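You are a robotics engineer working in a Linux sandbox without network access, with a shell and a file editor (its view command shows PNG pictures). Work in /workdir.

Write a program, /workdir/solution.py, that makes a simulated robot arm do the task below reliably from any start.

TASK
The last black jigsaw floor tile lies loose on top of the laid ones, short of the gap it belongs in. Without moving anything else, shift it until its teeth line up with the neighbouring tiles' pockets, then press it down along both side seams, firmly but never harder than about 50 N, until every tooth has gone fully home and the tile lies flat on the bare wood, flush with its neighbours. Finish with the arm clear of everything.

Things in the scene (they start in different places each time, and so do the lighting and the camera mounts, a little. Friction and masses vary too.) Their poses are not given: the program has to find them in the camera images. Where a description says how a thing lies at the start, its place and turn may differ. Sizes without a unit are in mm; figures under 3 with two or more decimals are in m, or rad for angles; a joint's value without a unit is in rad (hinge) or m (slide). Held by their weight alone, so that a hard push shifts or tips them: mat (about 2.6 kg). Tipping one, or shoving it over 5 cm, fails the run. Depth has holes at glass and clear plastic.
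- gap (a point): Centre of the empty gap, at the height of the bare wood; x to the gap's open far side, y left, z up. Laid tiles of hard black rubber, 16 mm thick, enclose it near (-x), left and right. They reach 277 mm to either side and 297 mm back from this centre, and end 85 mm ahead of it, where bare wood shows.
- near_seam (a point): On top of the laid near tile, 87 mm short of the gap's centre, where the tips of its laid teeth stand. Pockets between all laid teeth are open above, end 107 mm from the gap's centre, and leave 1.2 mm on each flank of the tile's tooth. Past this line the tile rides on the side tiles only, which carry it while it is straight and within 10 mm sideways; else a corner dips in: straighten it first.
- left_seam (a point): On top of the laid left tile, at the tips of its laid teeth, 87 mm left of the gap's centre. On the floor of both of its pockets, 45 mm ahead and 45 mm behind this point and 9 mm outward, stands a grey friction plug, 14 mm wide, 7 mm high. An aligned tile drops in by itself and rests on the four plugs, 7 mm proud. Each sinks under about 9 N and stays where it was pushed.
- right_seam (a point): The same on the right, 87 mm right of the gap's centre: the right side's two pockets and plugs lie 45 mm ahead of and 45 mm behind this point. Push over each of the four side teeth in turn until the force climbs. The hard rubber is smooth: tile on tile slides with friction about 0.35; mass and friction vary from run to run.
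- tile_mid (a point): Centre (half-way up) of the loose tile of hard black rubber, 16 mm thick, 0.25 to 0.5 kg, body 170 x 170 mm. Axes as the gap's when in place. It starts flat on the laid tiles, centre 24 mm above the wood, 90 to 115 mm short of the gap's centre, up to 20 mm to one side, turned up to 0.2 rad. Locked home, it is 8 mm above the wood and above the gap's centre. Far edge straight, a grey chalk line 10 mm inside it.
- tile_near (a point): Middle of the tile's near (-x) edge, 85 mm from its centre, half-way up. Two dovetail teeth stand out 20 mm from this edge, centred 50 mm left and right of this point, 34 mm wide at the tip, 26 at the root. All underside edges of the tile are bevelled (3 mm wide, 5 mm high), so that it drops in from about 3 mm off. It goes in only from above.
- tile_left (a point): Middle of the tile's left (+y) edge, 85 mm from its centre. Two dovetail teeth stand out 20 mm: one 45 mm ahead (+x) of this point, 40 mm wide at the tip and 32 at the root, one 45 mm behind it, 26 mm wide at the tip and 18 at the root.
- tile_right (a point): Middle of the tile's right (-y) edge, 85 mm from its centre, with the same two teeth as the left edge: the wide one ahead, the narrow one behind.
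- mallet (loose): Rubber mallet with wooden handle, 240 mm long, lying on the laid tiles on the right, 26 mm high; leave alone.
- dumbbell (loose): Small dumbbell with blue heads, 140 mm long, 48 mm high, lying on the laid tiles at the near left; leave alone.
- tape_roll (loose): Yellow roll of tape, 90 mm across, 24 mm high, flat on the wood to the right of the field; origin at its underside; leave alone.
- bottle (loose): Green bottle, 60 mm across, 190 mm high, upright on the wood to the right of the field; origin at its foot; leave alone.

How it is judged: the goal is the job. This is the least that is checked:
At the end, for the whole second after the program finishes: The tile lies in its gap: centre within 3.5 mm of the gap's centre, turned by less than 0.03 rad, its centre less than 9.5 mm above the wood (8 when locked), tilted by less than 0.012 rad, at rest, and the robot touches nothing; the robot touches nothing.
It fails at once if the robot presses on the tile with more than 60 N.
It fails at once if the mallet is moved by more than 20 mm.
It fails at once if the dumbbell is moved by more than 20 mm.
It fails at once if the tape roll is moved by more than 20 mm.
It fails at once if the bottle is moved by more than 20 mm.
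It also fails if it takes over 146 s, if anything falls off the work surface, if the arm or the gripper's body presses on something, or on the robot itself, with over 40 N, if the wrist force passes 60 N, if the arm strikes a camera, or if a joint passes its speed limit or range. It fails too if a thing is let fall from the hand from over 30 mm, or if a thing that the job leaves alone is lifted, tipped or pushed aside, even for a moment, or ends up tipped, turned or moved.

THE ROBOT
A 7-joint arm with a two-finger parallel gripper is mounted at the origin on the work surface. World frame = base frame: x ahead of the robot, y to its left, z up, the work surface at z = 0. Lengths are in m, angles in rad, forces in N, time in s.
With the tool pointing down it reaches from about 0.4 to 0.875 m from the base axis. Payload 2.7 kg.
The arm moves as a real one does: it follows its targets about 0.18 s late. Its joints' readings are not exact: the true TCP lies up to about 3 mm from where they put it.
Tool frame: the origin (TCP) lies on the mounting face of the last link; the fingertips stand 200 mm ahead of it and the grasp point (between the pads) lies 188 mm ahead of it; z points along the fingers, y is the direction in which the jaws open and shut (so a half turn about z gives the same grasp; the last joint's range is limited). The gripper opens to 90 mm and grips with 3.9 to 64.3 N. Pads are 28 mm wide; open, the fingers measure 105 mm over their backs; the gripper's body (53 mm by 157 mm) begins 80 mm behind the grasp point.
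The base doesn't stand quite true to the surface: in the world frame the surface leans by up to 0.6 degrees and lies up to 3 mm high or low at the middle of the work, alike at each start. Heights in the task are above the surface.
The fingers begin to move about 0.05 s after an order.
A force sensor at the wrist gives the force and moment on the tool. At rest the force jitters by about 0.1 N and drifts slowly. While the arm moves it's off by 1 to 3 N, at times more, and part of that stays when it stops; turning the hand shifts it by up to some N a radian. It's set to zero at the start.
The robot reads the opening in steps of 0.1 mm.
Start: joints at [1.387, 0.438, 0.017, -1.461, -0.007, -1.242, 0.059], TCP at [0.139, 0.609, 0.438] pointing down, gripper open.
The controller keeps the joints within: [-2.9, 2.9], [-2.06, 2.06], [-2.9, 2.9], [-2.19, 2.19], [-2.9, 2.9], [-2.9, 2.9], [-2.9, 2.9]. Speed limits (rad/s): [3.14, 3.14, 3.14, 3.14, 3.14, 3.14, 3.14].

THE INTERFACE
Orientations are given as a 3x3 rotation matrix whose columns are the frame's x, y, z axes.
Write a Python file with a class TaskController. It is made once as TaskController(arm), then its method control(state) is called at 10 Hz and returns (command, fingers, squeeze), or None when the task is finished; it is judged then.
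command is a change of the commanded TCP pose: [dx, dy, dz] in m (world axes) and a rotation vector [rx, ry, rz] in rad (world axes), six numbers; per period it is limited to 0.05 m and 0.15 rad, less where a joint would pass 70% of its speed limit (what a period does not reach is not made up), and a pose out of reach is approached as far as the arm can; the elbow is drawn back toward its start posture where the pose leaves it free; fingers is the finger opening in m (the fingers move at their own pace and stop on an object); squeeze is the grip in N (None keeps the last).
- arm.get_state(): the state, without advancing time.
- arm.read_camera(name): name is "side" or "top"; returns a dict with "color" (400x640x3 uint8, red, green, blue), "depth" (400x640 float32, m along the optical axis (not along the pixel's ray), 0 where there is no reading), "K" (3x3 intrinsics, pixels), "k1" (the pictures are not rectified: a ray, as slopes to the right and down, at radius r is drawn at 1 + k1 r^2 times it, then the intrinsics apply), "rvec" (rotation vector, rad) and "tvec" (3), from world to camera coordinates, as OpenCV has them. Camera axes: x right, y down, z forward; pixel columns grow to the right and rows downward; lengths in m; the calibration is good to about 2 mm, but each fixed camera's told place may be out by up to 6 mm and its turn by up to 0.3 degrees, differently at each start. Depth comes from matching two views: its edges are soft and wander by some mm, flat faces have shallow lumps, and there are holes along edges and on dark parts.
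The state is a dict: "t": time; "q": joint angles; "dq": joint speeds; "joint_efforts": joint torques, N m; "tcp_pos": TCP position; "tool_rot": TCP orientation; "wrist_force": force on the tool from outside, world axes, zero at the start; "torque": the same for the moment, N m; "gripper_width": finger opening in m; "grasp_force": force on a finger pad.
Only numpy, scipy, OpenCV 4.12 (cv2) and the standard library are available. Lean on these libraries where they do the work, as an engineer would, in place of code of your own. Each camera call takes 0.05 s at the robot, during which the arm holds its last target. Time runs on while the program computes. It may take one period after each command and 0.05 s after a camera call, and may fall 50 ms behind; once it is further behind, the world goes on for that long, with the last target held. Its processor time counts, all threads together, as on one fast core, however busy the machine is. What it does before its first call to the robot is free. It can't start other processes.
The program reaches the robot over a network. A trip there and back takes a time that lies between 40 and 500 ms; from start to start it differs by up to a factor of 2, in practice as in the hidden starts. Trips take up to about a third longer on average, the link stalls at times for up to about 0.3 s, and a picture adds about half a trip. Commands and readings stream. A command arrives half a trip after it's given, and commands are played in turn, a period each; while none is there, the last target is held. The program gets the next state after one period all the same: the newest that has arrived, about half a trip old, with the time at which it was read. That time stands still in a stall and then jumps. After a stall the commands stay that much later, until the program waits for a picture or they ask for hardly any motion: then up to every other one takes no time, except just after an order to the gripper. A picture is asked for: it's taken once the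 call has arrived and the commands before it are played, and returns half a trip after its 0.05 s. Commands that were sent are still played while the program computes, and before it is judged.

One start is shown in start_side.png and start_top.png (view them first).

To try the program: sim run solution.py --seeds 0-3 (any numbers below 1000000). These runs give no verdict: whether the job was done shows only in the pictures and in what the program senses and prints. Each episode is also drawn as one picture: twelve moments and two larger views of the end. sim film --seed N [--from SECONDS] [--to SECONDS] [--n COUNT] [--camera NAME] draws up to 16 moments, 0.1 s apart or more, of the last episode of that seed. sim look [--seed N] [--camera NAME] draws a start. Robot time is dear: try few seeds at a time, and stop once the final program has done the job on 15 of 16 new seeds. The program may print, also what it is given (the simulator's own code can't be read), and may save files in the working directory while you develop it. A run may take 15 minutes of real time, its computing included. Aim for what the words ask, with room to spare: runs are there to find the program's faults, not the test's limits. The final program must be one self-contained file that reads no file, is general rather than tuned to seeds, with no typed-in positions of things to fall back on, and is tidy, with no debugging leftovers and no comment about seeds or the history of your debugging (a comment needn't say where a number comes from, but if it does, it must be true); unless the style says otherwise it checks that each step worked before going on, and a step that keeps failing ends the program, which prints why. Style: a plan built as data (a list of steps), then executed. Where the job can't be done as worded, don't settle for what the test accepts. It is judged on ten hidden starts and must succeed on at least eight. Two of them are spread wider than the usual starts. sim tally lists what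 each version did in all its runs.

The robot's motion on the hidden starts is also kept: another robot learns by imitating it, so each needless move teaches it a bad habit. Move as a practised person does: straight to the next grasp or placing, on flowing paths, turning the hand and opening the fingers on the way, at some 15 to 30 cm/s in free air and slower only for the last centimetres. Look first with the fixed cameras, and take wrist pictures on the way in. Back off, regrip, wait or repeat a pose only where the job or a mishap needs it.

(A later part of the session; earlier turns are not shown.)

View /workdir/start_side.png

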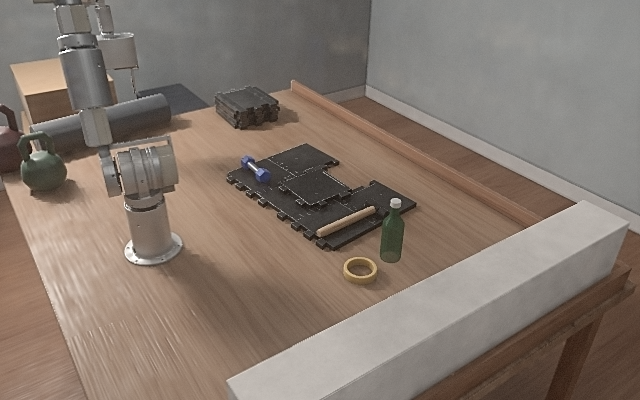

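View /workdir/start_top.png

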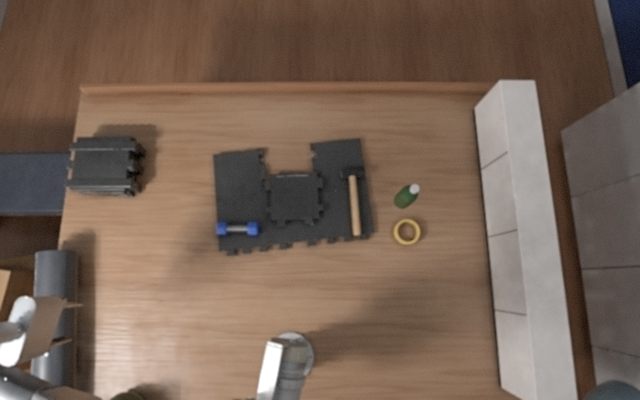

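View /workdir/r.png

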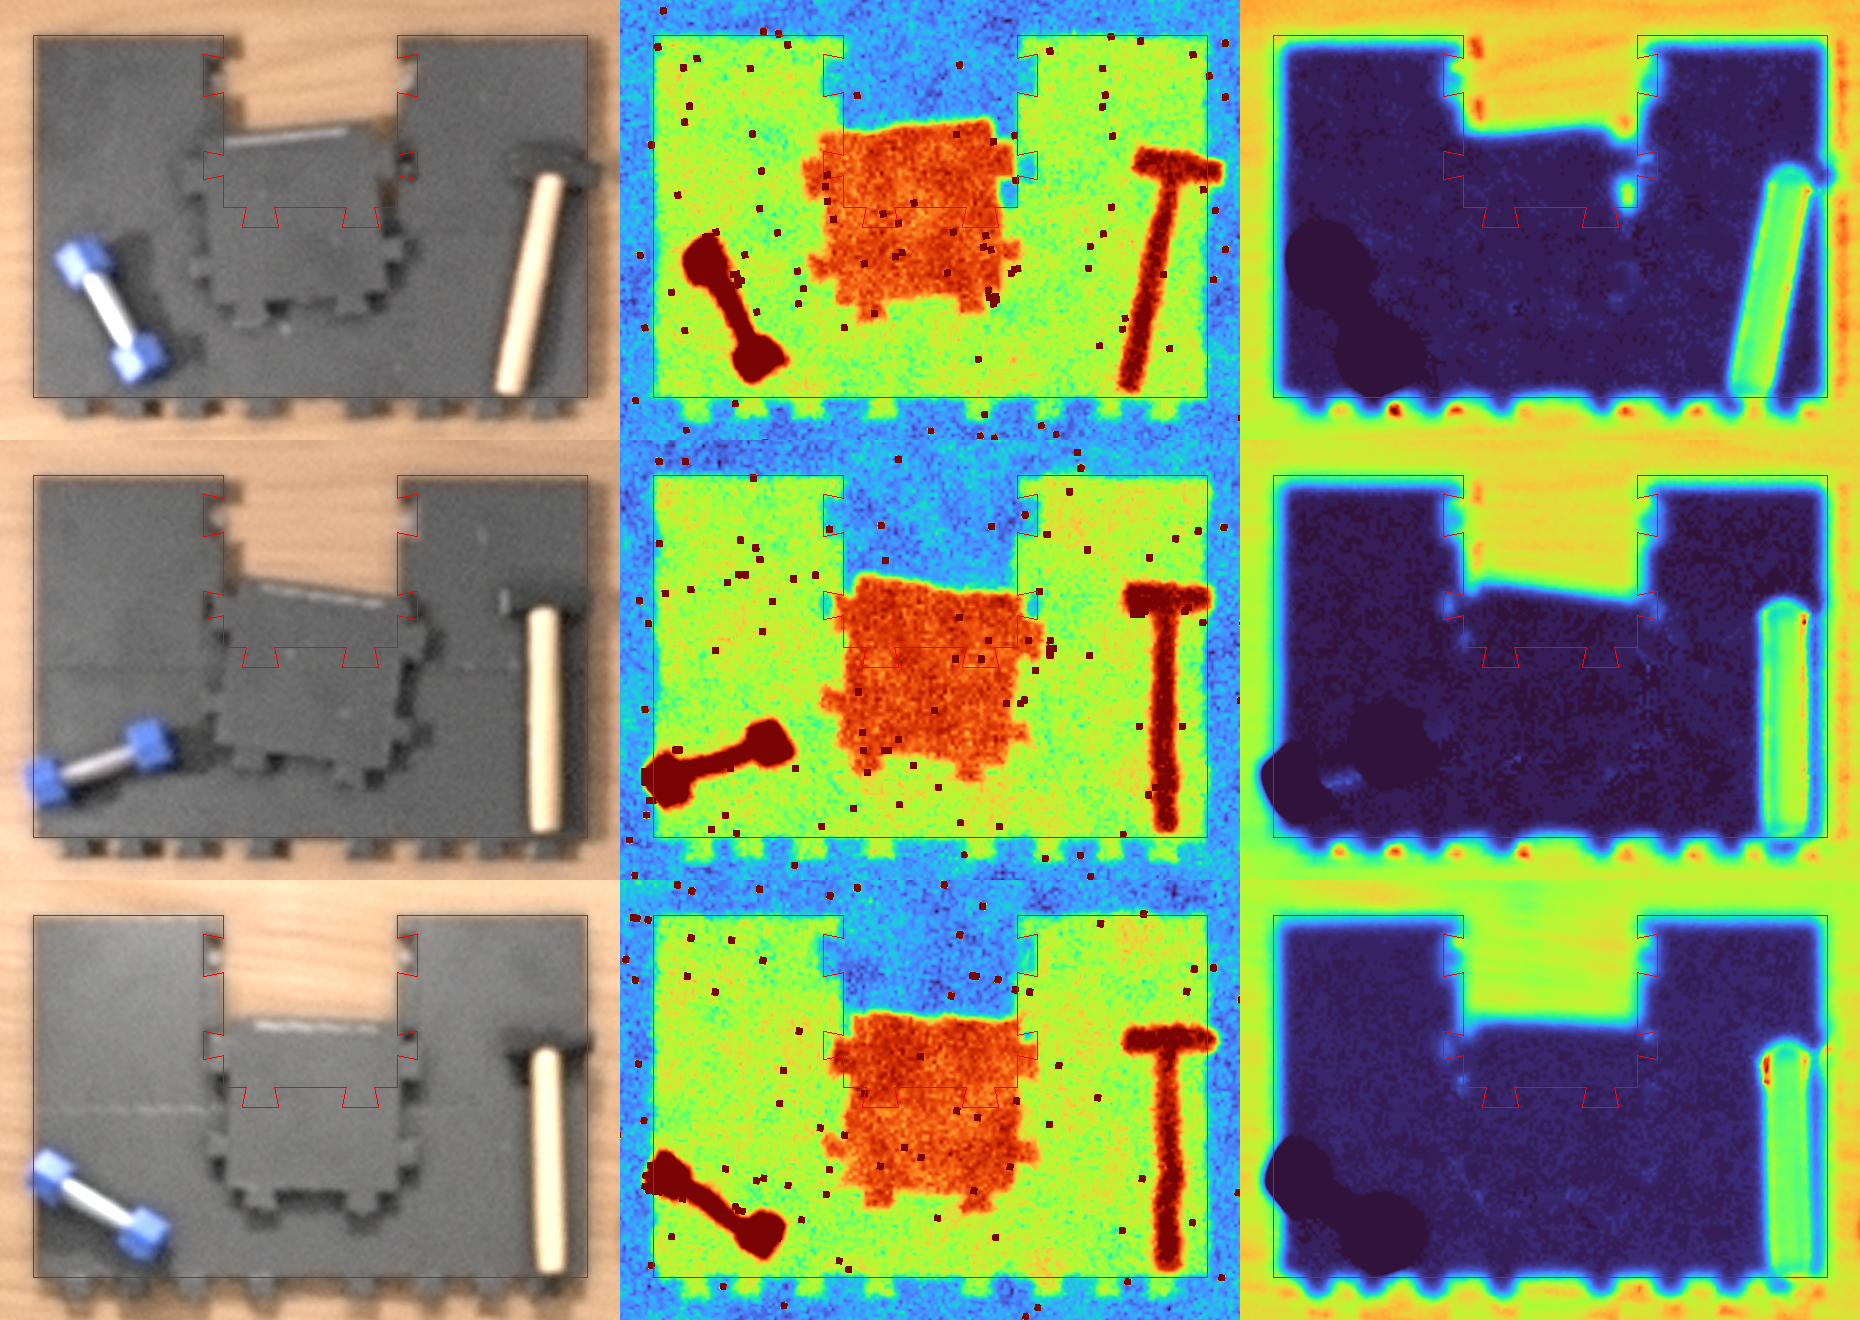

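```bash
cd /workdir; cat > exp1_body.py <<'E'
from scipy.spatial.transform import Rotation as Rot
import pickle
def down(yaw): return Rot.from_euler('z',yaw)*Rot.from_euler('x',np.pi)
class TaskController:
    def __init__(s,arm): s.arm=arm; s.g=s.run(); s.log=[]; s.pics=[]; s.tag=''; s.w=.09
    def control(s,st):
        s.st=st
        try: c=next(s.g)
        except StopIteration:
            pickle.dump((s.log,s.pics),open('data/e1_%d.pkl'%(abs(s.pics[0]['tvec'][0])*1e5),'wb')); return None
        s.log.append((s.tag,st,s.p.copy())); return c,s.w,None
    def go(s,p,yaw):
        R=down(yaw); d=np.r_[p-s.p,(R*s.R.inv()).as_rotvec()]; s.p=np.array(p); s.R=R; s.yaw=yaw; return d
    def line(s,p,yaw,T):
        p0,y0=s.p.copy(),s.yaw; n=int(T*10)
        for i in range(1,n+1):
            u=i/n; u=u*u*(3-2*u); yield s.go(p0+(p-p0)*u,y0+(yaw-y0)*u)
    def wait(s,n):
        for i in range(n): yield np.zeros(6)
    def look(s):
        G=[];T=[]
        for i in range(3):
            c=s.arm.read_camera('top'); s.pics.append(c); v=View(c); pl,h,warm,gap,tp=coarse(v)
            md,_=fit_mat(v,pl,h,gap,tp,1); td,_=fit_depth(v,pl,h,md[:3],tp); G.append(md[:3]); T.append(td[:3])
        s.pics.append(s.arm.read_camera('side'))
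        g,t=np.mean(G,0),np.mean(T,0); print('rel',to_local(g,t[:2])*1e3,t[2]-g[2]); return pl,g,t
    def run(s):
        s.p=s.st['tcp_pos'].copy(); s.R=Rot.from_matrix(s.st['tool_rot']); s.yaw=np.arctan2(s.st['tool_rot'][1,0],s.st['tool_rot'][0,0])
        home,hy=s.p.copy(),s.yaw
        pl,g,t=s.look()
        hold=np.array([-.03,0]); xy=to_world(t,hold); z=xy@pl[:2]+pl[2]+.032+.2; print('z',z)
        s.tag='fly'; yield from s.line(np.r_[xy,z+.08],t[2],3.5); yield from s.line(np.r_[xy,z+.010],t[2],1); yield from s.wait(10)
        f0=s.st['wrist_force'][2]; s.tag='touch'
        for i in range(80):
            if s.st['wrist_force'][2]-f0>2: break
            yield s.go(s.p-[0,0,.0003],s.yaw)
        s.tag='hold'; yield from s.wait(12)
        for k in range(5):
            e=s.st['wrist_force'][2]-f0-15
            if abs(e)<2: break
            yield s.go(s.p+[0,0,np.clip(e/20000,-.0007,.0007)],s.yaw); yield from s.wait(10)
        s.tag='drag'
        rel=to_local(g,t[:2]); mid=np.r_[to_world(g,[rel[0]+.035,0]),g[2]]
        yield from s.line(np.r_[to_world(mid,hold),s.p[2]],g[2],2)
        s.tag='drag2'
        yield from s.line(np.r_[to_world(g,hold+[-.02,0]),s.p[2]],g[2],2); yield from s.wait(8)
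        s.tag='up'; yield from s.line(s.p+[0,0,.08],s.yaw,1); yield from s.line(np.array([.35,.45,.40]),.8,2.5); yield from s.wait(5)
        s.look()
E
sed '/^if __name__/,$d' perc.py > exp1.py; cat exp1_body.py >> exp1.py; sim run exp1.py --seeds 0-0; ls data pics
cat > plog.py <<'E'
import pickle,sys,numpy as np
np.set_printoptions(precision=2,suppress=True,linewidth=170,floatmode='fixed')
log=pickle.load(open(sys.argv[1],'rb'))[0]
for i,(tag,st,p) in enumerate(log):
    if len(sys.argv)>2 and not any(tag.startswith(a) for a in sys.argv[2:]): continue
    print(i,tag,'%.2f'%st['t'],'cmd',p*1e3,'tcp',st['tcp_pos']*1e3,'F',st['wrist_force'],'M',st['torque'],'w%.1f'%(st['gripper_width']*1e3))
E
python3 plog.py data/e1_*.pkl
```

```text
seed 0: ran (34.64 s, 1.32 s of it while the program computed)
  peaks (forces smoothed over 0.04 s; joint_speed as a share of its limit): {'wrist_N': 47.11, 'joint_speed': 0.19}
  printed:
    rel [-94.62873248  16.41738335] 0.08753262265755678
    z 0.23313222026897912
    rel [-34.9020486   -3.72433751] -0.18801473319566803
seed 0 drawn, picture: /workdir/pics/film_5_0.png
1 run
data:
e1_8907.pkl
g2587.pkl
g2587.png
g27431.pkl
g27431.png
g65910.pkl
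g65910.png
g96992.pkl
g96992.png

pics:
film_5_0.png
0 fly 0.00 cmd [140.32 607.69 437.01] tcp [139.28 609.21 437.30] F [0.00 0.00 0.00] M [-0.00 -0.00 -0.00] w89.6
1 fly 3.38 cmd [143.37 603.27 436.13] tcp [139.28 609.21 437.30] F [ 0.04 -0.00 -0.08] M [ 0.00 -0.01 -0.00] w89.6
2 fly 3.41 cmd [148.30 596.12 434.72] tcp [139.28 609.21 437.30] F [ 0.01 -0.02 -0.10] M [ 0.01 -0.01  0.00] w89.6
3 fly 3.51 cmd [154.99 586.41 432.81] tcp [139.28 609.21 437.30] F [ 0.09  0.05 -0.11] M [ 0.00 -0.00  0.00] w89.6
4 fly 3.60 cmd [163.32 574.32 430.43] tcp [139.27 609.21 437.30] F [-0.00  0.08 -0.08] M [ 0.00 -0.00  0.00] w89.6
5 fly 3.70 cmd [173.17 560.03 427.61] tcp [139.28 609.21 437.30] F [ 0.03  0.08 -0.06] M [ 0.00  0.00 -0.00] w89.6
6 fly 3.85 cmd [184.42 543.71 424.39] tcp [139.28 609.21 437.30] F [ 0.02  0.07 -0.05] M [ 0.01 -0.00 -0.00] w89.6
7 fly 3.98 cmd [196.94 525.54 420.81] tcp [139.28 609.21 437.30] F [ 0.13  0.02 -0.00] M [0.00 0.00 0.00] w89.6
8 fly 4.08 cmd [210.62 505.69 416.89] tcp [139.12 608.34 436.20] F [-0.02  0.11 -0.09] M [ 0.03  0.01 -0.00] w89.6
9 fly 4.18 cmd [225.33 484.35 412.69] tcp [141.52 603.80 435.23] F [-0.09 -0.43 -0.07] M [0.03 0.03 0.00] w89.6
10 fly 4.20 cmd [240.95 461.68 408.22] tcp [142.31 602.68 435.10] F [ 0.08 -0.05  0.48] M [ 0.04  0.03 -0.00] w89.6
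11 fly 4.30 cmd [257.36 437.87 403.52] tcp [148.65 594.32 434.21] F [0.08 0.07 0.32] M [ 0.02  0.01 -0.00] w89.6
12 fly 4.45 cmd [274.44 413.09 398.64] tcp [161.05 577.45 431.74] F [ 0.40  0.96 -0.87] M [0.02 0.01 0.00] w89.6
13 fly 4.58 cmd [292.07 387.52 393.60] tcp [173.52 559.85 428.56] F [-0.06  0.62 -0.68] M [0.02 0.01 0.00] w89.6
14 fly 4.67 cmd [310.12 361.33 388.43] tcp [184.78 543.70 425.49] F [-0.15 -1.07 -0.11] M [0.03 0.01 0.00] w89.6
15 fly 4.74 cmd [328.47 334.69 383.18] tcp [192.95 531.93 423.22] F [ 0.21 -0.70  0.43] M [ 0.01  0.01 -0.01] w89.6
16 fly 4.84 cmd [347.01 307.80 377.88] tcp [206.18 512.83 419.51] F [-0.28 -0.28 -0.16] M [0.02 0.01 0.01] w89.6
17 fly 4.97 cmd [365.61 280.81 372.56] tcp [225.47 484.95 414.08] F [ 0.19 -0.63  0.05] M [0.01 0.01 0.01] w89.6
18 fly 5.01 cmd [384.15 253.92 367.26] tcp [230.56 477.59 412.64] F [ 1.15 -0.60  0.06] M [ 0.01  0.00 -0.00] w89.6
19 fly 5.10 cmd [402.50 227.29 362.00] tcp [245.04 456.64 408.54] F [-1.66  0.54 -1.57] M [ 0.01  0.01 -0.00] w89.6
20 fly 5.27 cmd [420.55 201.09 356.84] tcp [272.94 416.23 400.61] F [ 1.03 -1.66 -0.10] M [ 0.01 -0.00 -0.00] w89.6
21 fly 5.33 cmd [438.18 175.52 351.80] tcp [284.54 399.39 397.29] F [ 0.26 -0.08 -0.78] M [ 0.01  0.01 -0.00] w89.6
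22 fly 5.41 cmd [455.26 150.74 346.91] tcp [297.85 380.07 393.48] F [-0.99  1.44 -1.75] M [ 0.00 -0.01 -0.00] w89.6
23 fly 5.54 cmd [471.67 126.93 342.22] tcp [321.99 344.99 386.56] F [-0.07  0.52  1.47] M [ 0.00 -0.01 -0.00] w89.6
24 fly 5.64 cmd [487.29 104.26 337.75] tcp [340.28 318.20 381.56] F [-1.29 -0.10 -0.04] M [ 0.00 -0.01 -0.00] w89.6
25 fly 5.75 cmd [502.00  82.92 333.54] tcp [359.94 288.61 377.95] F [ 0.53 -1.15  1.13] M [-0.00 -0.01  0.00] w89.6
26 fly 5.85 cmd [515.68  63.07 329.63] tcp [378.19 261.55 373.97] F [ 0.57 -0.70 -0.28] M [-0.01 -0.01 -0.00] w89.6
27 fly 5.95 cmd [528.20  44.90 326.05] tcp [396.26 234.87 368.82] F [2.25 0.01 1.36] M [ 0.00 -0.03 -0.00] w89.6
28 fly 5.98 cmd [539.45  28.58 322.83] tcp [401.99 225.89 366.79] F [1.76 0.60 1.24] M [ 0.01 -0.03 -0.01] w89.6
29 fly 6.07 cmd [549.30  14.29 320.01] tcp [415.35 203.21 360.91] F [-0.13  0.82  0.43] M [-0.03  0.00 -0.01] w89.6
30 fly 6.27 cmd [557.63   2.20 317.63] tcp [448.76 152.67 350.22] F [-1.48 -1.06  0.03] M [-0.02 -0.02 -0.01] w89.6
31 fly 6.30 cmd [564.32  -7.51 315.71] tcp [454.27 144.67 348.69] F [-1.15 -1.88  0.15] M [-0.02 -0.02 -0.00] w89.6
32 fly 6.40 cmd [569.25 -14.66 314.30] tcp [470.31 121.30 344.18] F [-0.08 -0.13 -1.04] M [-0.02 -0.02 -0.00] w89.6
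33 fly 6.55 cmd [572.30 -19.08 313.43] tcp [492.86  88.17 337.90] F [-1.47 -1.60 -0.57] M [-0.01 -0.02 -0.00] w89.6
34 fly 6.62 cmd [573.34 -20.60 313.13] tcp [503.39  72.02 335.15] F [-0.17 -0.31  0.16] M [-0.02 -0.02 -0.01] w89.6
35 fly 6.66 cmd [573.34 -20.60 311.17] tcp [507.89  64.96 334.02] F [ 2.39 -0.28 -0.19] M [-0.00 -0.03  0.00] w89.6
36 fly 6.76 cmd [573.34 -20.60 305.85] tcp [520.60  44.32 330.99] F [ 0.14 -0.81  0.32] M [-0.01 -0.01 -0.00] w89.6
37 fly 6.97 cmd [573.34 -20.60 298.01] tcp [543.81   9.45 324.88] F [ 0.49 -0.48  0.56] M [-0.02 -0.01 -0.00] w89.6
38 fly 7.08 cmd [573.34 -20.60 288.49] tcp [552.03  -2.73 322.53] F [ 0.38 -0.58  0.66] M [-0.04 -0.03  0.00] w89.6
39 fly 7.12 cmd [573.34 -20.60 278.13] tcp [555.12  -6.88 321.63] F [-0.18 -0.12  0.65] M [-0.06 -0.00 -0.01] w89.6
40 fly 7.20 cmd [573.34 -20.60 267.77] tcp [561.33 -12.61 319.57] F [ 0.14 -0.49  0.13] M [-0.04 -0.03 -0.01] w89.6
41 fly 7.38 cmd [573.34 -20.60 258.25] tcp [570.18 -18.70 315.55] F [ 0.76 -0.40 -0.12] M [-0.04 -0.04 -0.00] w89.6
42 fly 7.47 cmd [573.34 -20.60 250.41] tcp [571.97 -20.10 314.18] F [ 0.42 -0.37 -0.11] M [-0.04 -0.04 -0.00] w89.6
43 fly 7.57 cmd [573.34 -20.60 245.09] tcp [572.87 -20.24 312.25] F [ 0.02 -0.01 -0.09] M [-0.02  0.03 -0.00] w89.6
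44 fly 7.62 cmd [573.34 -20.60 243.13] tcp [574.20 -20.08 310.61] F [-0.01 -0.16 -0.50] M [-0.02 -0.01 -0.00] w89.6
45 fly 7.72 cmd [573.34 -20.60 243.13] tcp [575.56 -19.94 304.90] F [ 0.13  0.26 -0.18] M [-0.01 -0.04 -0.00] w89.6
46 fly 7.85 cmd [573.34 -20.60 243.13] tcp [574.54 -20.14 292.79] F [ 0.85 -0.15  0.51] M [-0.01 -0.02 -0.01] w89.6
47 fly 7.96 cmd [573.34 -20.60 243.13] tcp [573.93 -20.30 281.64] F [ 0.01 -0.10 -0.05] M [-0.03  0.00 -0.01] w89.6
48 fly 8.06 cmd [573.34 -20.60 243.13] tcp [573.73 -20.42 271.60] F [ 0.42  0.10 -0.43] M [-0.02 -0.03 -0.01] w89.6
49 fly 8.18 cmd [573.34 -20.60 243.13] tcp [573.54 -20.49 259.84] F [ 0.11  0.16 -0.07] M [-0.02 -0.03 -0.01] w89.6
50 fly 8.24 cmd [573.34 -20.60 243.13] tcp [573.47 -20.50 255.13] F [ 0.31 -0.34  0.15] M [-0.02 -0.01 -0.01] w89.6
51 fly 8.33 cmd [573.34 -20.60 243.13] tcp [573.38 -20.53 249.29] F [ 0.36 -1.35  0.29] M [-0.02 -0.02  0.00] w89.6
52 fly 8.46 cmd [573.34 -20.60 243.13] tcp [573.36 -20.54 245.18] F [ 0.05 -0.29 -0.04] M [-0.01 -0.02 -0.01] w89.6
53 fly 8.56 cmd [573.34 -20.60 243.13] tcp [573.44 -20.56 244.11] F [ 0.41 -0.39  0.10] M [-0.02 -0.02 -0.00] w89.6
54 fly 8.64 cmd [573.34 -20.60 243.13] tcp [573.46 -20.55 243.35] F [ 0.24 -0.79 -0.12] M [-0.02 -0.02 -0.01] w89.6
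55 touch 8.77 cmd [573.34 -20.60 242.83] tcp [573.41 -20.53 242.29] F [ 0.72 -0.31 -0.12] M [-0.02 -0.02 -0.01] w89.6
56 touch 8.87 cmd [573.34 -20.60 242.53] tcp [573.37 -20.52 241.50] F [ 0.16 -0.26 -0.23] M [-0.01 -0.02 -0.00] w89.6
57 touch 8.89 cmd [573.34 -20.60 242.23] tcp [573.36 -20.53 241.31] F [ 0.21 -0.44  0.02] M [-0.02 -0.02 -0.00] w89.6
58 touch 8.99 cmd [573.34 -20.60 241.93] tcp [573.31 -20.53 241.07] F [ 0.12 -0.53  0.15] M [-0.02 -0.02 -0.00] w89.6
59 touch 9.18 cmd [573.34 -20.60 241.63] tcp [573.40 -20.54 242.90] F [ 0.24 -0.47  0.13] M [-0.02 -0.01 -0.00] w89.6
60 touch 9.28 cmd [573.34 -20.60 241.33] tcp [573.42 -20.54 243.49] F [ 0.23 -0.33  0.33] M [-0.02 -0.01  0.00] w89.6
61 touch 9.38 cmd [573.34 -20.60 241.03] tcp [573.41 -20.54 243.84] F [ 0.38 -0.31  0.16] M [-0.02 -0.02 -0.01] w89.6
62 touch 9.45 cmd [573.34 -20.60 240.73] tcp [573.41 -20.53 243.93] F [ 0.28 -0.33  0.09] M [-0.02 -0.01 -0.00] w89.6
63 touch 9.58 cmd [573.34 -20.60 240.43] tcp [573.41 -20.54 243.73] F [ 0.31 -0.40  0.04] M [-0.02 -0.02 -0.01] w89.6
64 touch 9.68 cmd [573.34 -20.60 240.13] tcp [573.40 -20.53 243.45] F [ 0.35 -0.56  0.06] M [-0.02 -0.01 -0.00] w89.6
65 touch 9.78 cmd [573.34 -20.60 239.83] tcp [573.40 -20.54 243.18] F [ 0.23 -0.55  0.07] M [-0.03 -0.02 -0.00] w89.6
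66 touch 9.87 cmd [573.34 -20.60 239.53] tcp [573.40 -20.54 242.89] F [ 0.22 -0.56 -0.00] M [-0.02 -0.01 -0.00] w89.6
67 touch 9.96 cmd [573.34 -20.60 239.23] tcp [573.40 -20.53 242.62] F [ 0.19 -0.62  0.14] M [-0.02 -0.02 -0.01] w89.6
68 touch 10.07 cmd [573.34 -20.60 238.93] tcp [573.41 -20.54 242.30] F [ 0.23 -0.51  0.10] M [-0.02 -0.01 -0.00] w89.6
69 touch 10.17 cmd [573.34 -20.60 238.63] tcp [573.40 -20.54 242.00] F [ 0.16 -0.29  0.19] M [-0.01 -0.02 -0.01] w89.6
70 touch 10.27 cmd [573.34 -20.60 238.33] tcp [573.41 -20.54 241.70] F [ 0.18 -0.51  0.03] M [-0.03 -0.02 -0.01] w89.6
71 touch 10.35 cmd [573.34 -20.60 238.03] tcp [573.40 -20.54 241.45] F [ 0.33 -0.70  0.07] M [-0.03 -0.02 -0.01] w89.6
72 touch 10.41 cmd [573.34 -20.60 237.73] tcp [573.41 -20.53 241.27] F [ 0.14 -0.42  0.22] M [-0.02 -0.02 -0.00] w89.6
73 touch 10.57 cmd [573.34 -20.60 237.43] tcp [573.41 -20.54 240.81] F [ 0.26 -0.53  0.16] M [-0.02 -0.02 -0.00] w89.6
74 touch 10.67 cmd [573.34 -20.60 237.13] tcp [573.41 -20.54 240.51] F [ 0.52 -0.52  0.33] M [-0.02 -0.01 -0.00] w89.6
75 touch 10.78 cmd [573.34 -20.60 236.83] tcp [573.41 -20.54 240.18] F [ 0.19 -0.49  0.26] M [-0.02 -0.02  0.00] w89.6
76 touch 10.86 cmd [573.34 -20.60 236.53] tcp [573.41 -20.53 239.93] F [ 0.25 -0.46  0.24] M [-0.02 -0.02 -0.00] w89.6
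77 touch 10.96 cmd [573.34 -20.60 236.23] tcp [573.41 -20.54 239.63] F [ 0.46 -0.33  0.05] M [-0.02 -0.01 -0.00] w89.6
78 touch 11.07 cmd [573.34 -20.60 235.93] tcp [573.40 -20.54 239.30] F [ 0.42 -0.29  0.02] M [-0.01 -0.02 -0.01] w89.6
79 touch 11.18 cmd [573.34 -20.60 235.63] tcp [573.41 -20.54 238.96] F [ 0.16 -0.32 -0.16] M [-0.02 -0.01 -0.00] w89.6
80 touch 11.28 cmd [573.34 -20.60 235.33] tcp [573.41 -20.53 238.65] F [ 0.08 -0.46 -0.05] M [-0.02 -0.01 -0.00] w89.6
81 touch 11.38 cmd [573.34 -20.60 235.03] tcp [573.41 -20.54 238.38] F [ 0.07 -0.57 -0.12] M [-0.03 -0.01 -0.00] w89.6
82 touch 11.47 cmd [573.34 -20.60 234.73] tcp [573.40 -20.54 238.08] F [ 0.20 -0.40 -0.41] M [-0.03 -0.01 -0.00] w89.6
83 touch 11.49 cmd [573.34 -20.60 234.43] tcp [573.41 -20.54 238.03] F [ 0.08 -0.30 -0.29] M [-0.02 -0.01 -0.00] w89.6
84 touch 11.59 cmd [573.34 -20.60 234.13] tcp [573.41 -20.53 237.73] F [ 0.13 -0.22  0.05] M [-0.02 -0.01  0.00] w89.6
85 touch 11.75 cmd [573.34 -20.60 233.83] tcp [573.41 -20.53 237.27] F [ 0.33 -0.57  0.02] M [-0.02 -0.02 -0.01] w89.6
86 touch 11.88 cmd [573.34 -20.60 233.53] tcp [573.41 -20.53 236.91] F [ 0.25 -0.46 -0.20] M [-0.02 -0.02 -0.01] w89.6
87 touch 11.97 cmd [573.34 -20.60 233.23] tcp [573.41 -20.53 236.66] F [ 0.51 -0.49 -0.18] M [-0.02 -0.02 -0.00] w89.6
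88 touch 12.07 cmd [573.34 -20.60 232.93] tcp [573.41 -20.54 236.41] F [ 0.46 -0.25 -0.17] M [-0.02 -0.03 -0.00] w89.6
89 touch 12.16 cmd [573.34 -20.60 232.63] tcp [573.41 -20.54 236.19] F [ 0.45 -0.24 -0.19] M [-0.02 -0.02 -0.01] w89.6
90 touch 12.26 cmd [573.34 -20.60 232.33] tcp [573.41 -20.53 235.96] F [ 0.41 -0.11 -0.08] M [-0.02 -0.01 -0.01] w89.6
91 touch 12.33 cmd [573.34 -20.60 232.03] tcp [573.42 -20.53 235.77] F [ 0.41 -0.11  0.06] M [-0.01 -0.02 -0.00] w89.6
92 touch 12.43 cmd [573.34 -20.60 231.73] tcp [573.42 -20.53 235.55] F [ 0.17 -0.15 -0.02] M [-0.02 -0.02 -0.01] w89.6
93 touch 12.53 cmd [573.34 -20.60 231.43] tcp [573.42 -20.54 235.32] F [0.37 0.03 0.08] M [-0.02 -0.02 -0.01] w89.6
94 touch 12.61 cmd [573.34 -20.60 231.13] tcp [573.43 -20.54 235.16] F [ 0.35 -0.09  0.03] M [-0.01 -0.02  0.00] w89.6
95 touch 12.69 cmd [573.34 -20.60 230.83] tcp [573.43 -20.53 234.99] F [ 0.32 -0.29 -0.09] M [-0.01 -0.02 -0.01] w89.6
96 touch 12.85 cmd [573.34 -20.60 230.53] tcp [573.44 -20.54 234.67] F [ 0.36 -0.18  0.04] M [-0.01 -0.02 -0.01] w89.6
97 touch 12.98 cmd [573.34 -20.60 230.23] tcp [573.44 -20.53 234.41] F [ 0.47 -0.35  0.15] M [-0.02 -0.02 -0.01] w89.6
98 touch 13.08 cmd [573.34 -20.60 229.93] tcp [573.45 -20.53 234.22] F [ 0.67 -0.25  0.16] M [-0.02 -0.03 -0.01] w89.6
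99 touch 13.16 cmd [573.34 -20.60 229.63] tcp [573.45 -20.54 234.08] F [ 0.55 -0.31  0.16] M [-0.02 -0.02 -0.00] w89.6
100 touch 13.28 cmd [573.34 -20.60 229.33] tcp [573.46 -20.53 233.88] F [ 0.40 -0.30 -0.16] M [-0.02 -0.02 -0.01] w89.6
101 touch 13.38 cmd [573.34 -20.60 229.03] tcp [573.46 -20.53 233.70] F [ 0.40 -0.29  0.01] M [-0.02 -0.01 -0.00] w89.6
102 touch 13.47 cmd [573.34 -20.60 228.73] tcp [573.47 -20.53 233.54] F [ 0.11 -0.31  0.09] M [-0.02 -0.02 -0.01] w89.6
103 touch 13.57 cmd [573.34 -20.60 228.43] tcp [573.48 -20.53 233.38] F [ 0.26 -0.34 -0.00] M [-0.02 -0.01 -0.01] w89.6
104 touch 13.66 cmd [573.34 -20.60 228.13] tcp [573.49 -20.53 232.87] F [ 0.28 -0.55  0.07] M [-0.03 -0.02 -0.01] w89.6
105 touch 13.78 cmd [573.34 -20.60 227.83] tcp [573.42 -20.53 231.77] F [ 0.37 -0.46  0.11] M [-0.02 -0.02 -0.01] w89.6
106 hold 13.88 cmd [573.34 -20.60 227.83] tcp [573.49 -20.54 231.51] F [-0.72 -0.10  5.77] M [0.31 0.22 0.05] w89.6
107 hold 13.97 cmd [573.34 -20.60 227.83] tcp [573.54 -20.55 231.49] F [-2.15 -0.07  8.02] M [0.42 0.50 0.11] w89.6
108 hold 14.07 cmd [573.34 -20.60 227.83] tcp [573.58 -20.55 231.46] F [-3.10  0.03  9.87] M [0.53 0.76 0.16] w89.6
109 hold 14.18 cmd [573.34 -20.60 227.83] tcp [573.63 -20.56 231.44] F [-4.34  0.14 11.87] M [0.64 1.01 0.22] w89.6
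110 hold 14.25 cmd [573.34 -20.60 227.83] tcp [573.61 -20.56 231.40] F [-3.66  0.10 15.00] M [0.81 0.86 0.19] w89.6
111 hold 14.35 cmd [573.34 -20.60 227.83] tcp [573.65 -20.57 231.38] F [-4.73  0.11 16.91] M [0.91 1.09 0.24] w89.6
112 hold 14.44 cmd [573.34 -20.60 227.83] tcp [573.69 -20.58 231.36] F [-5.68  0.20 18.53] M [1.00 1.30 0.29] w89.6
113 hold 14.54 cmd [573.34 -20.60 227.83] tcp [573.73 -20.58 231.34] F [-6.75  0.15 20.43] M [1.10 1.52 0.34] w89.6
114 hold 14.67 cmd [573.34 -20.60 227.83] tcp [573.73 -20.59 231.30] F [-6.54  0.20 24.17] M [1.30 1.47 0.33] w89.6
115 hold 14.78 cmd [573.34 -20.60 227.83] tcp [573.77 -20.59 231.28] F [-7.68  0.37 26.07] M [1.41 1.72 0.38] w89.6
116 hold 14.88 cmd [573.34 -20.60 227.83] tcp [573.80 -20.59 231.27] F [-8.47  0.33 27.46] M [1.49 1.90 0.42] w89.6
117 hold 14.95 cmd [573.34 -20.60 227.83] tcp [573.83 -20.59 231.26] F [-9.19  0.38 28.59] M [1.56 2.04 0.46] w89.6
118 hold 15.04 cmd [573.34 -20.60 228.53] tcp [573.87 -20.59 231.25] F [-10.33   0.45  30.46] M [1.67 2.27 0.51] w89.6
119 hold 15.11 cmd [573.34 -20.60 228.53] tcp [573.98 -20.60 231.25] F [-7.92  0.52 29.32] M [1.59 1.75 0.38] w89.6
120 hold 15.28 cmd [573.34 -20.60 228.53] tcp [574.04 -20.61 231.23] F [-9.67  0.40 32.61] M [1.77 2.15 0.47] w89.6
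121 hold 15.36 cmd [573.34 -20.60 228.53] tcp [574.07 -20.60 231.21] F [-10.32   0.39  33.69] M [1.84 2.28 0.50] w89.6
122 hold 15.44 cmd [573.34 -20.60 228.53] tcp [574.09 -20.60 231.20] F [-11.03   0.48  34.81] M [1.89 2.41 0.53] w89.6
123 hold 15.55 cmd [573.34 -20.60 228.53] tcp [574.12 -20.60 231.19] F [-11.78   0.38  36.04] M [1.97 2.58 0.57] w89.6
< truncated lines 146-154 >
....73  42.45] M [2.32 2.96 0.64] w89.6
133 hold 16.56 cmd [573.34 -20.60 229.23] tcp [574.43 -20.61 231.13] F [-14.00   0.79  43.42] M [2.37 3.06 0.66] w89.6
134 hold 16.66 cmd [573.34 -20.60 229.23] tcp [574.44 -20.62 231.12] F [-14.60   0.90  44.40] M [2.43 3.21 0.70] w89.6
135 hold 16.76 cmd [573.34 -20.60 229.23] tcp [574.52 -20.62 231.12] F [-12.55   0.89  42.16] M [2.26 2.70 0.56] w89.6
136 hold 16.88 cmd [573.34 -20.60 229.23] tcp [574.59 -20.63 231.13] F [-11.43   0.81  42.82] M [2.33 2.53 0.53] w89.6
137 hold 16.98 cmd [573.34 -20.60 229.23] tcp [574.59 -20.62 231.16] F [-11.40   0.57  38.89] M [2.11 2.50 0.53] w89.6
138 hold 17.07 cmd [573.34 -20.60 229.23] tcp [574.61 -20.62 231.16] F [-11.76   0.72  39.69] M [2.16 2.60 0.55] w89.6
139 hold 17.18 cmd [573.34 -20.60 229.23] tcp [574.62 -20.62 231.15] F [-12.15   0.66  40.45] M [2.20 2.67 0.57] w89.6
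140 hold 17.28 cmd [573.34 -20.60 229.93] tcp [574.64 -20.62 231.15] F [-12.66   0.77  41.28] M [2.26 2.79 0.59] w89.6
141 hold 17.36 cmd [573.34 -20.60 229.93] tcp [574.65 -20.62 231.14] F [-12.98   0.61  41.63] M [2.28 2.84 0.60] w89.6
142 hold 17.46 cmd [573.34 -20.60 229.93] tcp [574.66 -20.62 231.14] F [-13.22   0.72  42.20] M [2.31 2.91 0.62] w89.6
143 hold 17.55 cmd [573.34 -20.60 229.93] tcp [574.68 -20.62 231.13] F [-13.43   0.69  42.64] M [2.33 2.97 0.63] w89.6
144 hold 17.68 cmd [573.34 -20.60 229.93] tcp [574.57 -20.61 231.16] F [-10.52   0.48  38.42] M [2.09 2.31 0.49] w89.6
145 hold 17.77 cmd [573.34 -20.60 229.93] tcp [574.59 -20.62 231.16] F [-10.81   0.59  39.15] M [2.13 2.39 0.50] w89.6
146 hold 17.87 cmd [573.34 -20.60 229.93] tcp [574.59 -20.62 231.15] F [-11.14   0.53  39.64] M [2.16 2.45 0.52] w89.6
147 hold 17.96 cmd [573.34 -20.60 229.93] tcp [574.61 -20.62 231.16] F [-11.30   0.64  39.34] M [2.15 2.48 0.53] w89.6
148 hold 18.06 cmd [573.34 -20.60 229.93] tcp [574.60 -20.60 231.20] F [-10.99   0.45  35.39] M [1.93 2.43 0.51] w89.6
149 hold 18.11 cmd [573.34 -20.60 229.93] tcp [574.60 -20.60 231.19] F [-11.15   0.54  35.73] M [1.95 2.46 0.52] w89.6
150 hold 18.15 cmd [573.34 -20.60 229.93] tcp [574.61 -20.61 231.19] F [-11.23   0.50  35.98] M [1.97 2.50 0.52] w89.6
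151 hold 18.25 cmd [573.34 -20.60 230.63] tcp [574.62 -20.61 231.19] F [-11.65   0.48  36.51] M [1.99 2.55 0.54] w89.6
152 hold 18.38 cmd [573.34 -20.60 230.63] tcp [574.59 -20.61 231.17] F [-10.68   0.62  38.62] M [2.10 2.35 0.50] w89.6
153 hold 18.57 cmd [573.34 -20.60 230.63] tcp [574.60 -20.60 231.20] F [-10.44   0.43  35.15] M [1.90 2.31 0.48] w89.6
154 hold 18.63 cmd [573.34 -20.60 230.63] tcp [574.61 -20.61 231.20] F [-10.51   0.41  35.13] M [1.92 2.34 0.49] w89.6
155 hold 18.73 cmd [573.34 -20.60 230.63] tcp [574.61 -20.61 231.19] F [-10.96   0.60  35.90] M [1.95 2.43 0.51] w89.6
156 hold 18.85 cmd [573.34 -20.60 230.63] tcp [574.62 -20.61 231.19] F [-11.21   0.49  36.25] M [1.98 2.47 0.52] w89.6
157 hold 18.95 cmd [573.34 -20.60 230.63] tcp [574.63 -20.61 231.18] F [-11.35   0.53  36.53] M [1.99 2.51 0.53] w89.6
158 hold 19.05 cmd [573.34 -20.60 230.63] tcp [574.63 -20.61 231.19] F [-11.16   0.41  35.16] M [1.93 2.48 0.53] w89.6
159 hold 19.15 cmd [573.34 -20.60 230.63] tcp [574.53 -20.59 231.23] F [-8.29  0.33 31.21] M [1.68 1.87 0.39] w89.6
160 hold 19.28 cmd [573.34 -20.60 230.63] tcp [574.54 -20.60 231.23] F [-8.79  0.43 31.81] M [1.72 1.94 0.40] w89.6
161 hold 19.38 cmd [573.34 -20.60 230.63] tcp [574.55 -20.60 231.23] F [-8.95  0.53 32.20] M [1.74 1.98 0.41] w89.6
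162 hold 19.48 cmd [573.34 -20.60 231.33] tcp [574.56 -20.60 231.22] F [-9.12  0.50 32.28] M [1.76 2.03 0.42] w89.6
163 hold 19.58 cmd [573.34 -20.60 231.33] tcp [574.57 -20.59 231.22] F [-9.21  0.49 32.72] M [1.79 2.06 0.43] w89.6
164 hold 19.68 cmd [573.34 -20.60 231.33] tcp [574.57 -20.60 231.22] F [-9.44  0.52 33.06] M [1.80 2.10 0.44] w89.6
165 hold 19.73 cmd [573.34 -20.60 231.33] tcp [574.58 -20.60 231.22] F [-9.48  0.49 33.29] M [1.81 2.12 0.45] w89.6
166 hold 19.83 cmd [573.34 -20.60 231.33] tcp [574.58 -20.60 231.21] F [-9.67  0.54 33.50] M [1.82 2.16 0.46] w89.6
167 hold 19.98 cmd [573.34 -20.60 231.33] tcp [574.59 -20.60 231.21] F [-9.98  0.46 33.86] M [1.84 2.20 0.47] w89.6
168 hold 20.07 cmd [573.34 -20.60 231.33] tcp [574.59 -20.60 231.21] F [-10.03   0.54  34.14] M [1.86 2.23 0.47] w89.6
169 hold 20.18 cmd [573.34 -20.60 231.33] tcp [574.53 -20.59 231.26] F [-7.87  0.31 29.30] M [1.59 1.78 0.37] w89.6
170 hold 20.27 cmd [573.34 -20.60 231.33] tcp [574.52 -20.58 231.27] F [-7.50  0.42 27.77] M [1.50 1.69 0.34] w89.6
171 hold 20.37 cmd [573.34 -20.60 231.33] tcp [574.52 -20.59 231.27] F [-7.56  0.33 27.81] M [1.51 1.70 0.35] w89.6
172 hold 20.41 cmd [573.34 -20.60 231.33] tcp [574.52 -20.59 231.27] F [-7.62  0.49 27.75] M [1.51 1.70 0.35] w89.6
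173 drag 20.51 cmd [573.58 -20.73 231.33] tcp [574.53 -20.59 231.27] F [-7.50  0.41 27.66] M [1.50 1.70 0.35] w89.6
174 drag 20.68 cmd [574.27 -21.10 231.33] tcp [574.52 -20.59 231.27] F [-7.50  0.38 27.66] M [1.50 1.70 0.35] w89.6
175 drag 20.78 cmd [575.35 -21.68 231.33] tcp [574.53 -20.58 231.27] F [-7.53  0.37 27.64] M [1.51 1.70 0.35] w89.6
176 drag 20.86 cmd [576.78 -22.45 231.33] tcp [574.52 -20.59 231.27] F [-7.46  0.33 27.71] M [1.51 1.69 0.35] w89.6
177 drag 20.90 cmd [578.50 -23.38 231.33] tcp [574.53 -20.59 231.27] F [-7.45  0.38 27.65] M [1.50 1.69 0.35] w89.6
178 drag 21.00 cmd [580.48 -24.44 231.33] tcp [574.52 -20.59 231.27] F [-7.55  0.36 27.69] M [1.51 1.69 0.35] w89.6
179 drag 21.17 cmd [582.65 -25.61 231.33] tcp [574.53 -20.59 231.27] F [-7.59  0.47 27.79] M [1.52 1.70 0.36] w89.6
180 drag 21.27 cmd [584.97 -26.86 231.33] tcp [574.52 -20.61 231.26] F [-7.87  0.90 28.21] M [1.62 1.79 0.38] w89.6
181 drag 21.35 cmd [587.39 -28.16 231.33] tcp [574.51 -20.64 231.26] F [-7.05  1.37 27.70] M [1.72 1.58 0.34] w89.6
182 drag 21.41 cmd [589.86 -29.49 231.33] tcp [574.50 -20.67 231.25] F [-6.62  2.30 27.76] M [1.86 1.47 0.32] w89.6
183 drag 21.51 cmd [592.33 -30.82 231.33] tcp [574.49 -20.72 231.24] F [-5.81  3.17 27.19] M [2.04 1.29 0.29] w89.6
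184 drag 21.64 cmd [594.74 -32.13 231.33] tcp [574.78 -20.97 231.37] F [-3.25  3.11 12.98] M [1.27 0.78 0.18] w89.6
185 drag 21.75 cmd [597.06 -33.38 231.33] tcp [576.09 -21.93 231.38] F [-3.25  2.90 11.61] M [1.10 0.77 0.14] w89.6
186 drag 21.87 cmd [599.24 -34.55 231.33] tcp [578.31 -23.10 231.36] F [-3.33  1.78 12.57] M [1.00 0.82 0.12] w89.6
187 drag 21.97 cmd [601.21 -35.61 231.33] tcp [580.51 -24.16 231.34] F [-3.99  1.92 12.12] M [0.98 0.83 0.12] w89.6
188 drag 22.07 cmd [602.93 -36.54 231.33] tcp [582.86 -25.27 231.33] F [-3.38  1.52 12.50] M [0.98 0.82 0.12] w89.6
189 drag 22.15 cmd [604.36 -37.31 231.33] tcp [584.90 -26.22 231.32] F [-3.56  1.59 11.54] M [0.95 0.81 0.12] w89.6
190 drag 22.15 cmd [605.44 -37.89 231.33] tcp [584.90 -26.22 231.32] F [-3.56  1.59 11.54] M [0.95 0.81 0.12] w89.6
191 drag 22.31 cmd [606.13 -38.26 231.33] tcp [588.85 -28.12 231.29] F [-3.36  1.85 11.97] M [0.97 0.81 0.12] w89.6
192 drag 22.48 cmd [606.37 -38.39 231.33] tcp [592.92 -30.15 231.25] F [-3.57  1.51 11.51] M [0.95 0.78 0.12] w89.6
193 drag2 22.57 cmd [606.65 -38.43 231.33] tcp [595.20 -31.33 231.24] F [-3.60  1.58 11.70] M [0.93 0.75 0.11] w89.6
194 drag2 22.68 cmd [607.47 -38.52 231.33] tcp [596.79 -32.17 231.23] F [-3.60  1.39 11.48] M [0.98 0.77 0.12] w89.6
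195 drag2 22.78 cmd [608.76 -38.67 231.33] tcp [598.24 -32.98 231.22] F [-3.44  1.51 10.75] M [0.95 0.74 0.12] w89.6
196 drag2 22.81 cmd [610.46 -38.88 231.33] tcp [598.65 -33.21 231.22] F [-3.33  1.89 10.80] M [0.96 0.72 0.11] w89.6
197 drag2 22.91 cmd [612.52 -39.12 231.33] tcp [600.31 -34.19 231.21] F [-3.30  1.97 11.39] M [0.94 0.71 0.11] w89.6
198 drag2 23.07 cmd [614.87 -39.40 231.33] tcp [602.46 -35.59 231.19] F [-3.38  1.55 11.15] M [0.95 0.67 0.10] w89.6
199 drag2 23.16 cmd [617.46 -39.70 231.33] tcp [603.31 -36.24 231.19] F [-3.01  2.00 10.22] M [0.97 0.63 0.09] w89.6
200 drag2 23.26 cmd [620.22 -40.03 231.33] tcp [603.87 -36.77 231.18] F [-2.71  2.19  9.88] M [1.00 0.55 0.09] w89.6
201 drag2 23.37 cmd [623.10 -40.37 231.33] tcp [604.24 -37.22 231.18] F [-2.10  2.55  9.32] M [1.00 0.49 0.08] w89.6
202 drag2 23.45 cmd [626.05 -40.72 231.33] tcp [604.61 -37.61 231.19] F [-2.47  2.35  9.09] M [0.99 0.50 0.08] w89.6
203 drag2 23.53 cmd [628.99 -41.07 231.33] tcp [605.09 -37.84 231.15] F [-3.70  1.26 10.47] M [0.76 0.80 0.13] w89.6
204 drag2 23.68 cmd [631.87 -41.41 231.33] tcp [606.91 -38.34 231.15] F [-4.34  0.47 10.15] M [0.67 0.77 0.13] w89.6
205 drag2 23.77 cmd [634.64 -41.73 231.33] tcp [608.72 -38.72 231.15] F [-3.56  0.61 10.45] M [0.63 0.78 0.13] w89.6
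206 drag2 23.85 cmd [637.22 -42.04 231.33] tcp [610.30 -39.00 231.15] F [-3.19  0.56 10.06] M [0.61 0.77 0.12] w89.6
207 drag2 23.98 cmd [639.57 -42.32 231.33] tcp [613.30 -39.45 231.14] F [-3.31 -0.21  9.64] M [0.57 0.78 0.13] w89.6
208 drag2 24.06 cmd [641.63 -42.56 231.33] tcp [615.49 -39.74 231.12] F [-3.59  0.25  9.15] M [0.55 0.77 0.13] w89.6
209 drag2 24.06 cmd [643.33 -42.76 231.33] tcp [615.49 -39.74 231.12] F [-3.59  0.25  9.15] M [0.55 0.77 0.13] w89.6
210 drag2 24.06 cmd [644.62 -42.91 231.33] tcp [615.49 -39.74 231.12] F [-3.59  0.25  9.15] M [0.55 0.77 0.13] w89.6
211 drag2 24.34 cmd [645.44 -43.01 231.33] tcp [623.61 -40.75 231.09] F [-3.36 -0.46 10.13] M [0.51 0.74 0.12] w89.6
212 drag2 24.42 cmd [645.72 -43.04 231.33] tcp [625.81 -41.01 231.07] F [-3.36 -0.28  9.91] M [0.51 0.74 0.13] w89.6
213 drag2 24.51 cmd [645.72 -43.04 231.33] tcp [628.45 -41.33 231.05] F [-3.74 -0.37  9.57] M [0.51 0.74 0.13] w89.6
214 drag2 24.67 cmd [645.72 -43.04 231.33] tcp [631.99 -41.74 231.03] F [-3.79  0.48  9.50] M [0.53 0.74 0.13] w89.6
215 drag2 24.77 cmd [645.72 -43.04 231.33] tcp [634.39 -42.02 231.02] F [-3.77 -0.02  9.04] M [0.51 0.72 0.13] w89.6
216 drag2 24.88 cmd [645.72 -43.04 231.33] tcp [636.67 -42.27 231.00] F [-3.48  0.27  9.10] M [0.49 0.73 0.12] w89.6
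217 drag2 24.93 cmd [645.72 -43.04 231.33] tcp [637.90 -42.41 230.99] F [-3.38  0.32  8.84] M [0.51 0.71 0.12] w89.6
218 drag2 25.03 cmd [645.72 -43.04 231.33] tcp [639.77 -42.63 230.99] F [-2.97 -0.10  8.43] M [0.49 0.71 0.12] w89.6
219 drag2 25.18 cmd [645.72 -43.04 231.33] tcp [641.74 -42.85 230.97] F [-3.25 -0.19  8.76] M [0.49 0.71 0.11] w89.6
220 drag2 25.28 cmd [645.72 -43.04 231.33] tcp [642.63 -42.94 230.96] F [-3.16 -0.19  8.89] M [0.49 0.70 0.12] w89.6
221 up 25.38 cmd [645.72 -43.04 233.57] tcp [642.98 -42.97 230.95] F [-3.28  0.06  8.63] M [0.48 0.71 0.12] w89.6
222 up 25.39 cmd [645.72 -43.04 239.65] tcp [643.00 -42.98 230.95] F [-3.21  0.00  8.69] M [0.49 0.71 0.12] w89.6
223 up 25.47 cmd [645.72 -43.04 248.61] tcp [643.08 -42.99 230.96] F [-3.12  0.05  8.77] M [0.49 0.71 0.13] w89.6
224 up 25.68 cmd [645.72 -43.04 259.49] tcp [643.16 -43.00 230.93] F [-3.79  0.12 10.61] M [0.59 0.82 0.15] w89.6
225 up 25.74 cmd [645.72 -43.04 271.33] tcp [643.18 -43.00 230.92] F [-3.79  0.14 11.28] M [0.62 0.85 0.15] w89.6
226 up 25.78 cmd [645.72 -43.04 283.17] tcp [643.19 -43.00 230.92] F [-3.89  0.19 11.58] M [0.63 0.87 0.16] w89.6
227 up 25.96 cmd [645.72 -43.04 294.05] tcp [643.23 -43.00 230.92] F [-2.97 -0.05 11.93] M [0.64 0.63 0.10] w89.6
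228 up 26.07 cmd [645.72 -43.04 303.01] tcp [643.43 -42.96 231.13] F [ 1.05 -0.45  0.51] M [-0.01 -0.12 -0.01] w89.6
229 up 26.18 cmd [645.72 -43.04 309.09] tcp [643.24 -42.90 233.75] F [-0.05 -0.27 -1.26] M [-0.02  0.01 -0.00] w89.6
230 up 26.27 cmd [645.72 -43.04 311.33] tcp [644.46 -42.98 241.20] F [-0.15 -0.24 -0.18] M [-0.02 -0.04 -0.01] w89.6
231 up 26.36 cmd [644.34 -40.74 311.75] tcp [645.00 -42.98 248.32] F [ 0.21 -1.35 -0.45] M [-0.02 -0.03 -0.01] w89.6
232 up 26.46 cmd [640.35 -34.08 312.94] tcp [645.38 -42.99 259.49] F [ 0.44 -0.50 -0.17] M [-0.03 -0.02 -0.01] w89.6
233 up 26.52 cmd [633.97 -23.45 314.86] tcp [645.62 -42.99 267.89] F [ 0.43  0.58 -0.77] M [-0.02 -0.02 -0.00] w89.6
234 up 26.61 cmd [625.43  -9.22 317.42] tcp [645.80 -42.99 278.38] F [-0.12  0.27  0.89] M [-0.03 -0.02 -0.00] w89.6
235 up 26.68 cmd [614.97   8.23 320.55] tcp [645.87 -42.99 287.24] F [-0.11  0.35  0.41] M [-0.02 -0.02 -0.01] w89.6
236 up 26.77 cmd [602.80  28.52 324.20] tcp [645.90 -42.99 296.75] F [-0.32 -0.82 -0.09] M [-0.02 -0.02 -0.01] w89.6
237 up 26.92 cmd [589.15  51.27 328.29] tcp [645.91 -42.99 307.30] F [0.26 0.10 0.00] M [-0.02 -0.02 -0.00] w89.6
238 up 26.92 cmd [574.26  76.11 332.76] tcp [645.91 -42.99 307.30] F [0.26 0.10 0.00] M [-0.02 -0.02 -0.00] w89.6
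239 up 27.14 cmd [558.34 102.64 337.53] tcp [645.48 -42.39 313.26] F [ 0.67 -0.61 -0.45] M [-0.03 -0.02 -0.01] w89.6
240 up 27.21 cmd [541.63 130.51 342.54] tcp [644.65 -41.00 315.19] F [ 0.62 -1.28  0.36] M [-0.08 -0.08 -0.01] w89.6
241 up 27.31 cmd [524.35 159.32 347.72] tcp [639.08 -33.38 316.32] F [ 1.38 -0.63 -1.42] M [-0.07 -0.04 -0.01] w89.6
242 up 27.46 cmd [506.73 188.69 353.01] tcp [628.15 -14.49 318.31] F [ 0.28 -0.24  0.47] M [-0.03 -0.02 -0.00] w89.6
243 up 27.55 cmd [488.99 218.26 358.32] tcp [620.71  -1.34 320.39] F [ 1.16 -0.05 -1.14] M [-0.06 -0.04 -0.01] w89.6
244 up 27.65 cmd [471.37 247.64 363.61] tcp [610.01  17.00 323.39] F [-0.08 -0.99  0.76] M [-0.05 -0.03 -0.01] w89.6
245 up 27.77 cmd [454.09 276.45 368.79] tcp [594.02  44.26 328.22] F [0.34 0.27 0.56] M [-0.03 -0.03 -0.01] w89.6
246 up 27.88 cmd [437.38 304.31 373.80] tcp [579.73  68.31 332.63] F [-0.21 -2.04  0.21] M [-0.03 -0.02 -0.00] w89.6
247 up 27.98 cmd [421.47 330.85 378.57] tcp [564.30  94.11 337.34] F [ 1.01 -1.02 -0.63] M [-0.03 -0.02 -0.00] w89.6
248 up 27.99 cmd [406.57 355.68 383.04] tcp [561.64  98.56 338.14] F [ 0.69 -0.09  0.12] M [-0.02 -0.02 -0.01] w89.6
249 up 28.09 cmd [392.92 378.43 387.13] tcp [545.21 126.00 343.12] F [ 1.78 -0.24 -0.27] M [-0.02 -0.03 -0.00] w89.6
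250 up 28.26 cmd [380.76 398.72 390.78] tcp [517.09 174.02 351.76] F [-1.95 -0.58 -0.41] M [-0.01 -0.01 -0.00] w89.6
251 up 28.38 cmd [370.29 416.17 393.92] tcp [495.13 210.75 358.39] F [1.18 0.04 0.50] M [-0.02 -0.02 -0.01] w89.6
252 up 28.42 cmd [361.75 430.40 396.48] tcp [489.21 220.52 360.14] F [-1.70 -0.81  1.41] M [-0.01 -0.01 -0.01] w89.6
253 up 28.42 cmd [355.38 441.04 398.39] tcp [489.21 220.52 360.14] F [-1.70 -0.81  1.41] M [-0.01 -0.01 -0.01] w89.6
254 up 28.62 cmd [351.38 447.70 399.59] tcp [453.99 278.03 370.22] F [ 0.60 -0.04 -0.76] M [ 0.01 -0.02 -0.01] w89.6
255 up 28.77 cmd [350.00 450.00 400.00] tcp [427.08 317.31 374.83] F [-0.95 -1.13 -0.35] M [-0.01  0.01 -0.00] w89.6
256 up 28.87 cmd [350.00 450.00 400.00] tcp [411.58 342.55 379.35] F [-1.33 -0.16 -0.43] M [ 0.01 -0.00 -0.01] w89.6
257 up 28.98 cmd [350.00 450.00 400.00] tcp [397.01 366.02 384.90] F [1.71 2.02 0.52] M [0.05 0.02 0.00] w89.6
258 up 29.07 cmd [350.00 450.00 400.00] tcp [386.58 382.60 390.27] F [ 1.01 -0.63  0.43] M [-0.03 -0.02 -0.00] w89.6
259 up 29.12 cmd [350.00 450.00 400.00] tcp [381.31 391.31 392.80] F [ 2.01 -0.09  0.46] M [-0.01 -0.01 -0.01] w89.6
260 up 29.23 cmd [350.00 450.00 400.00] tcp [371.02 408.56 396.48] F [-0.26 -1.63  0.15] M [ 0.00  0.01 -0.00] w89.6
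```

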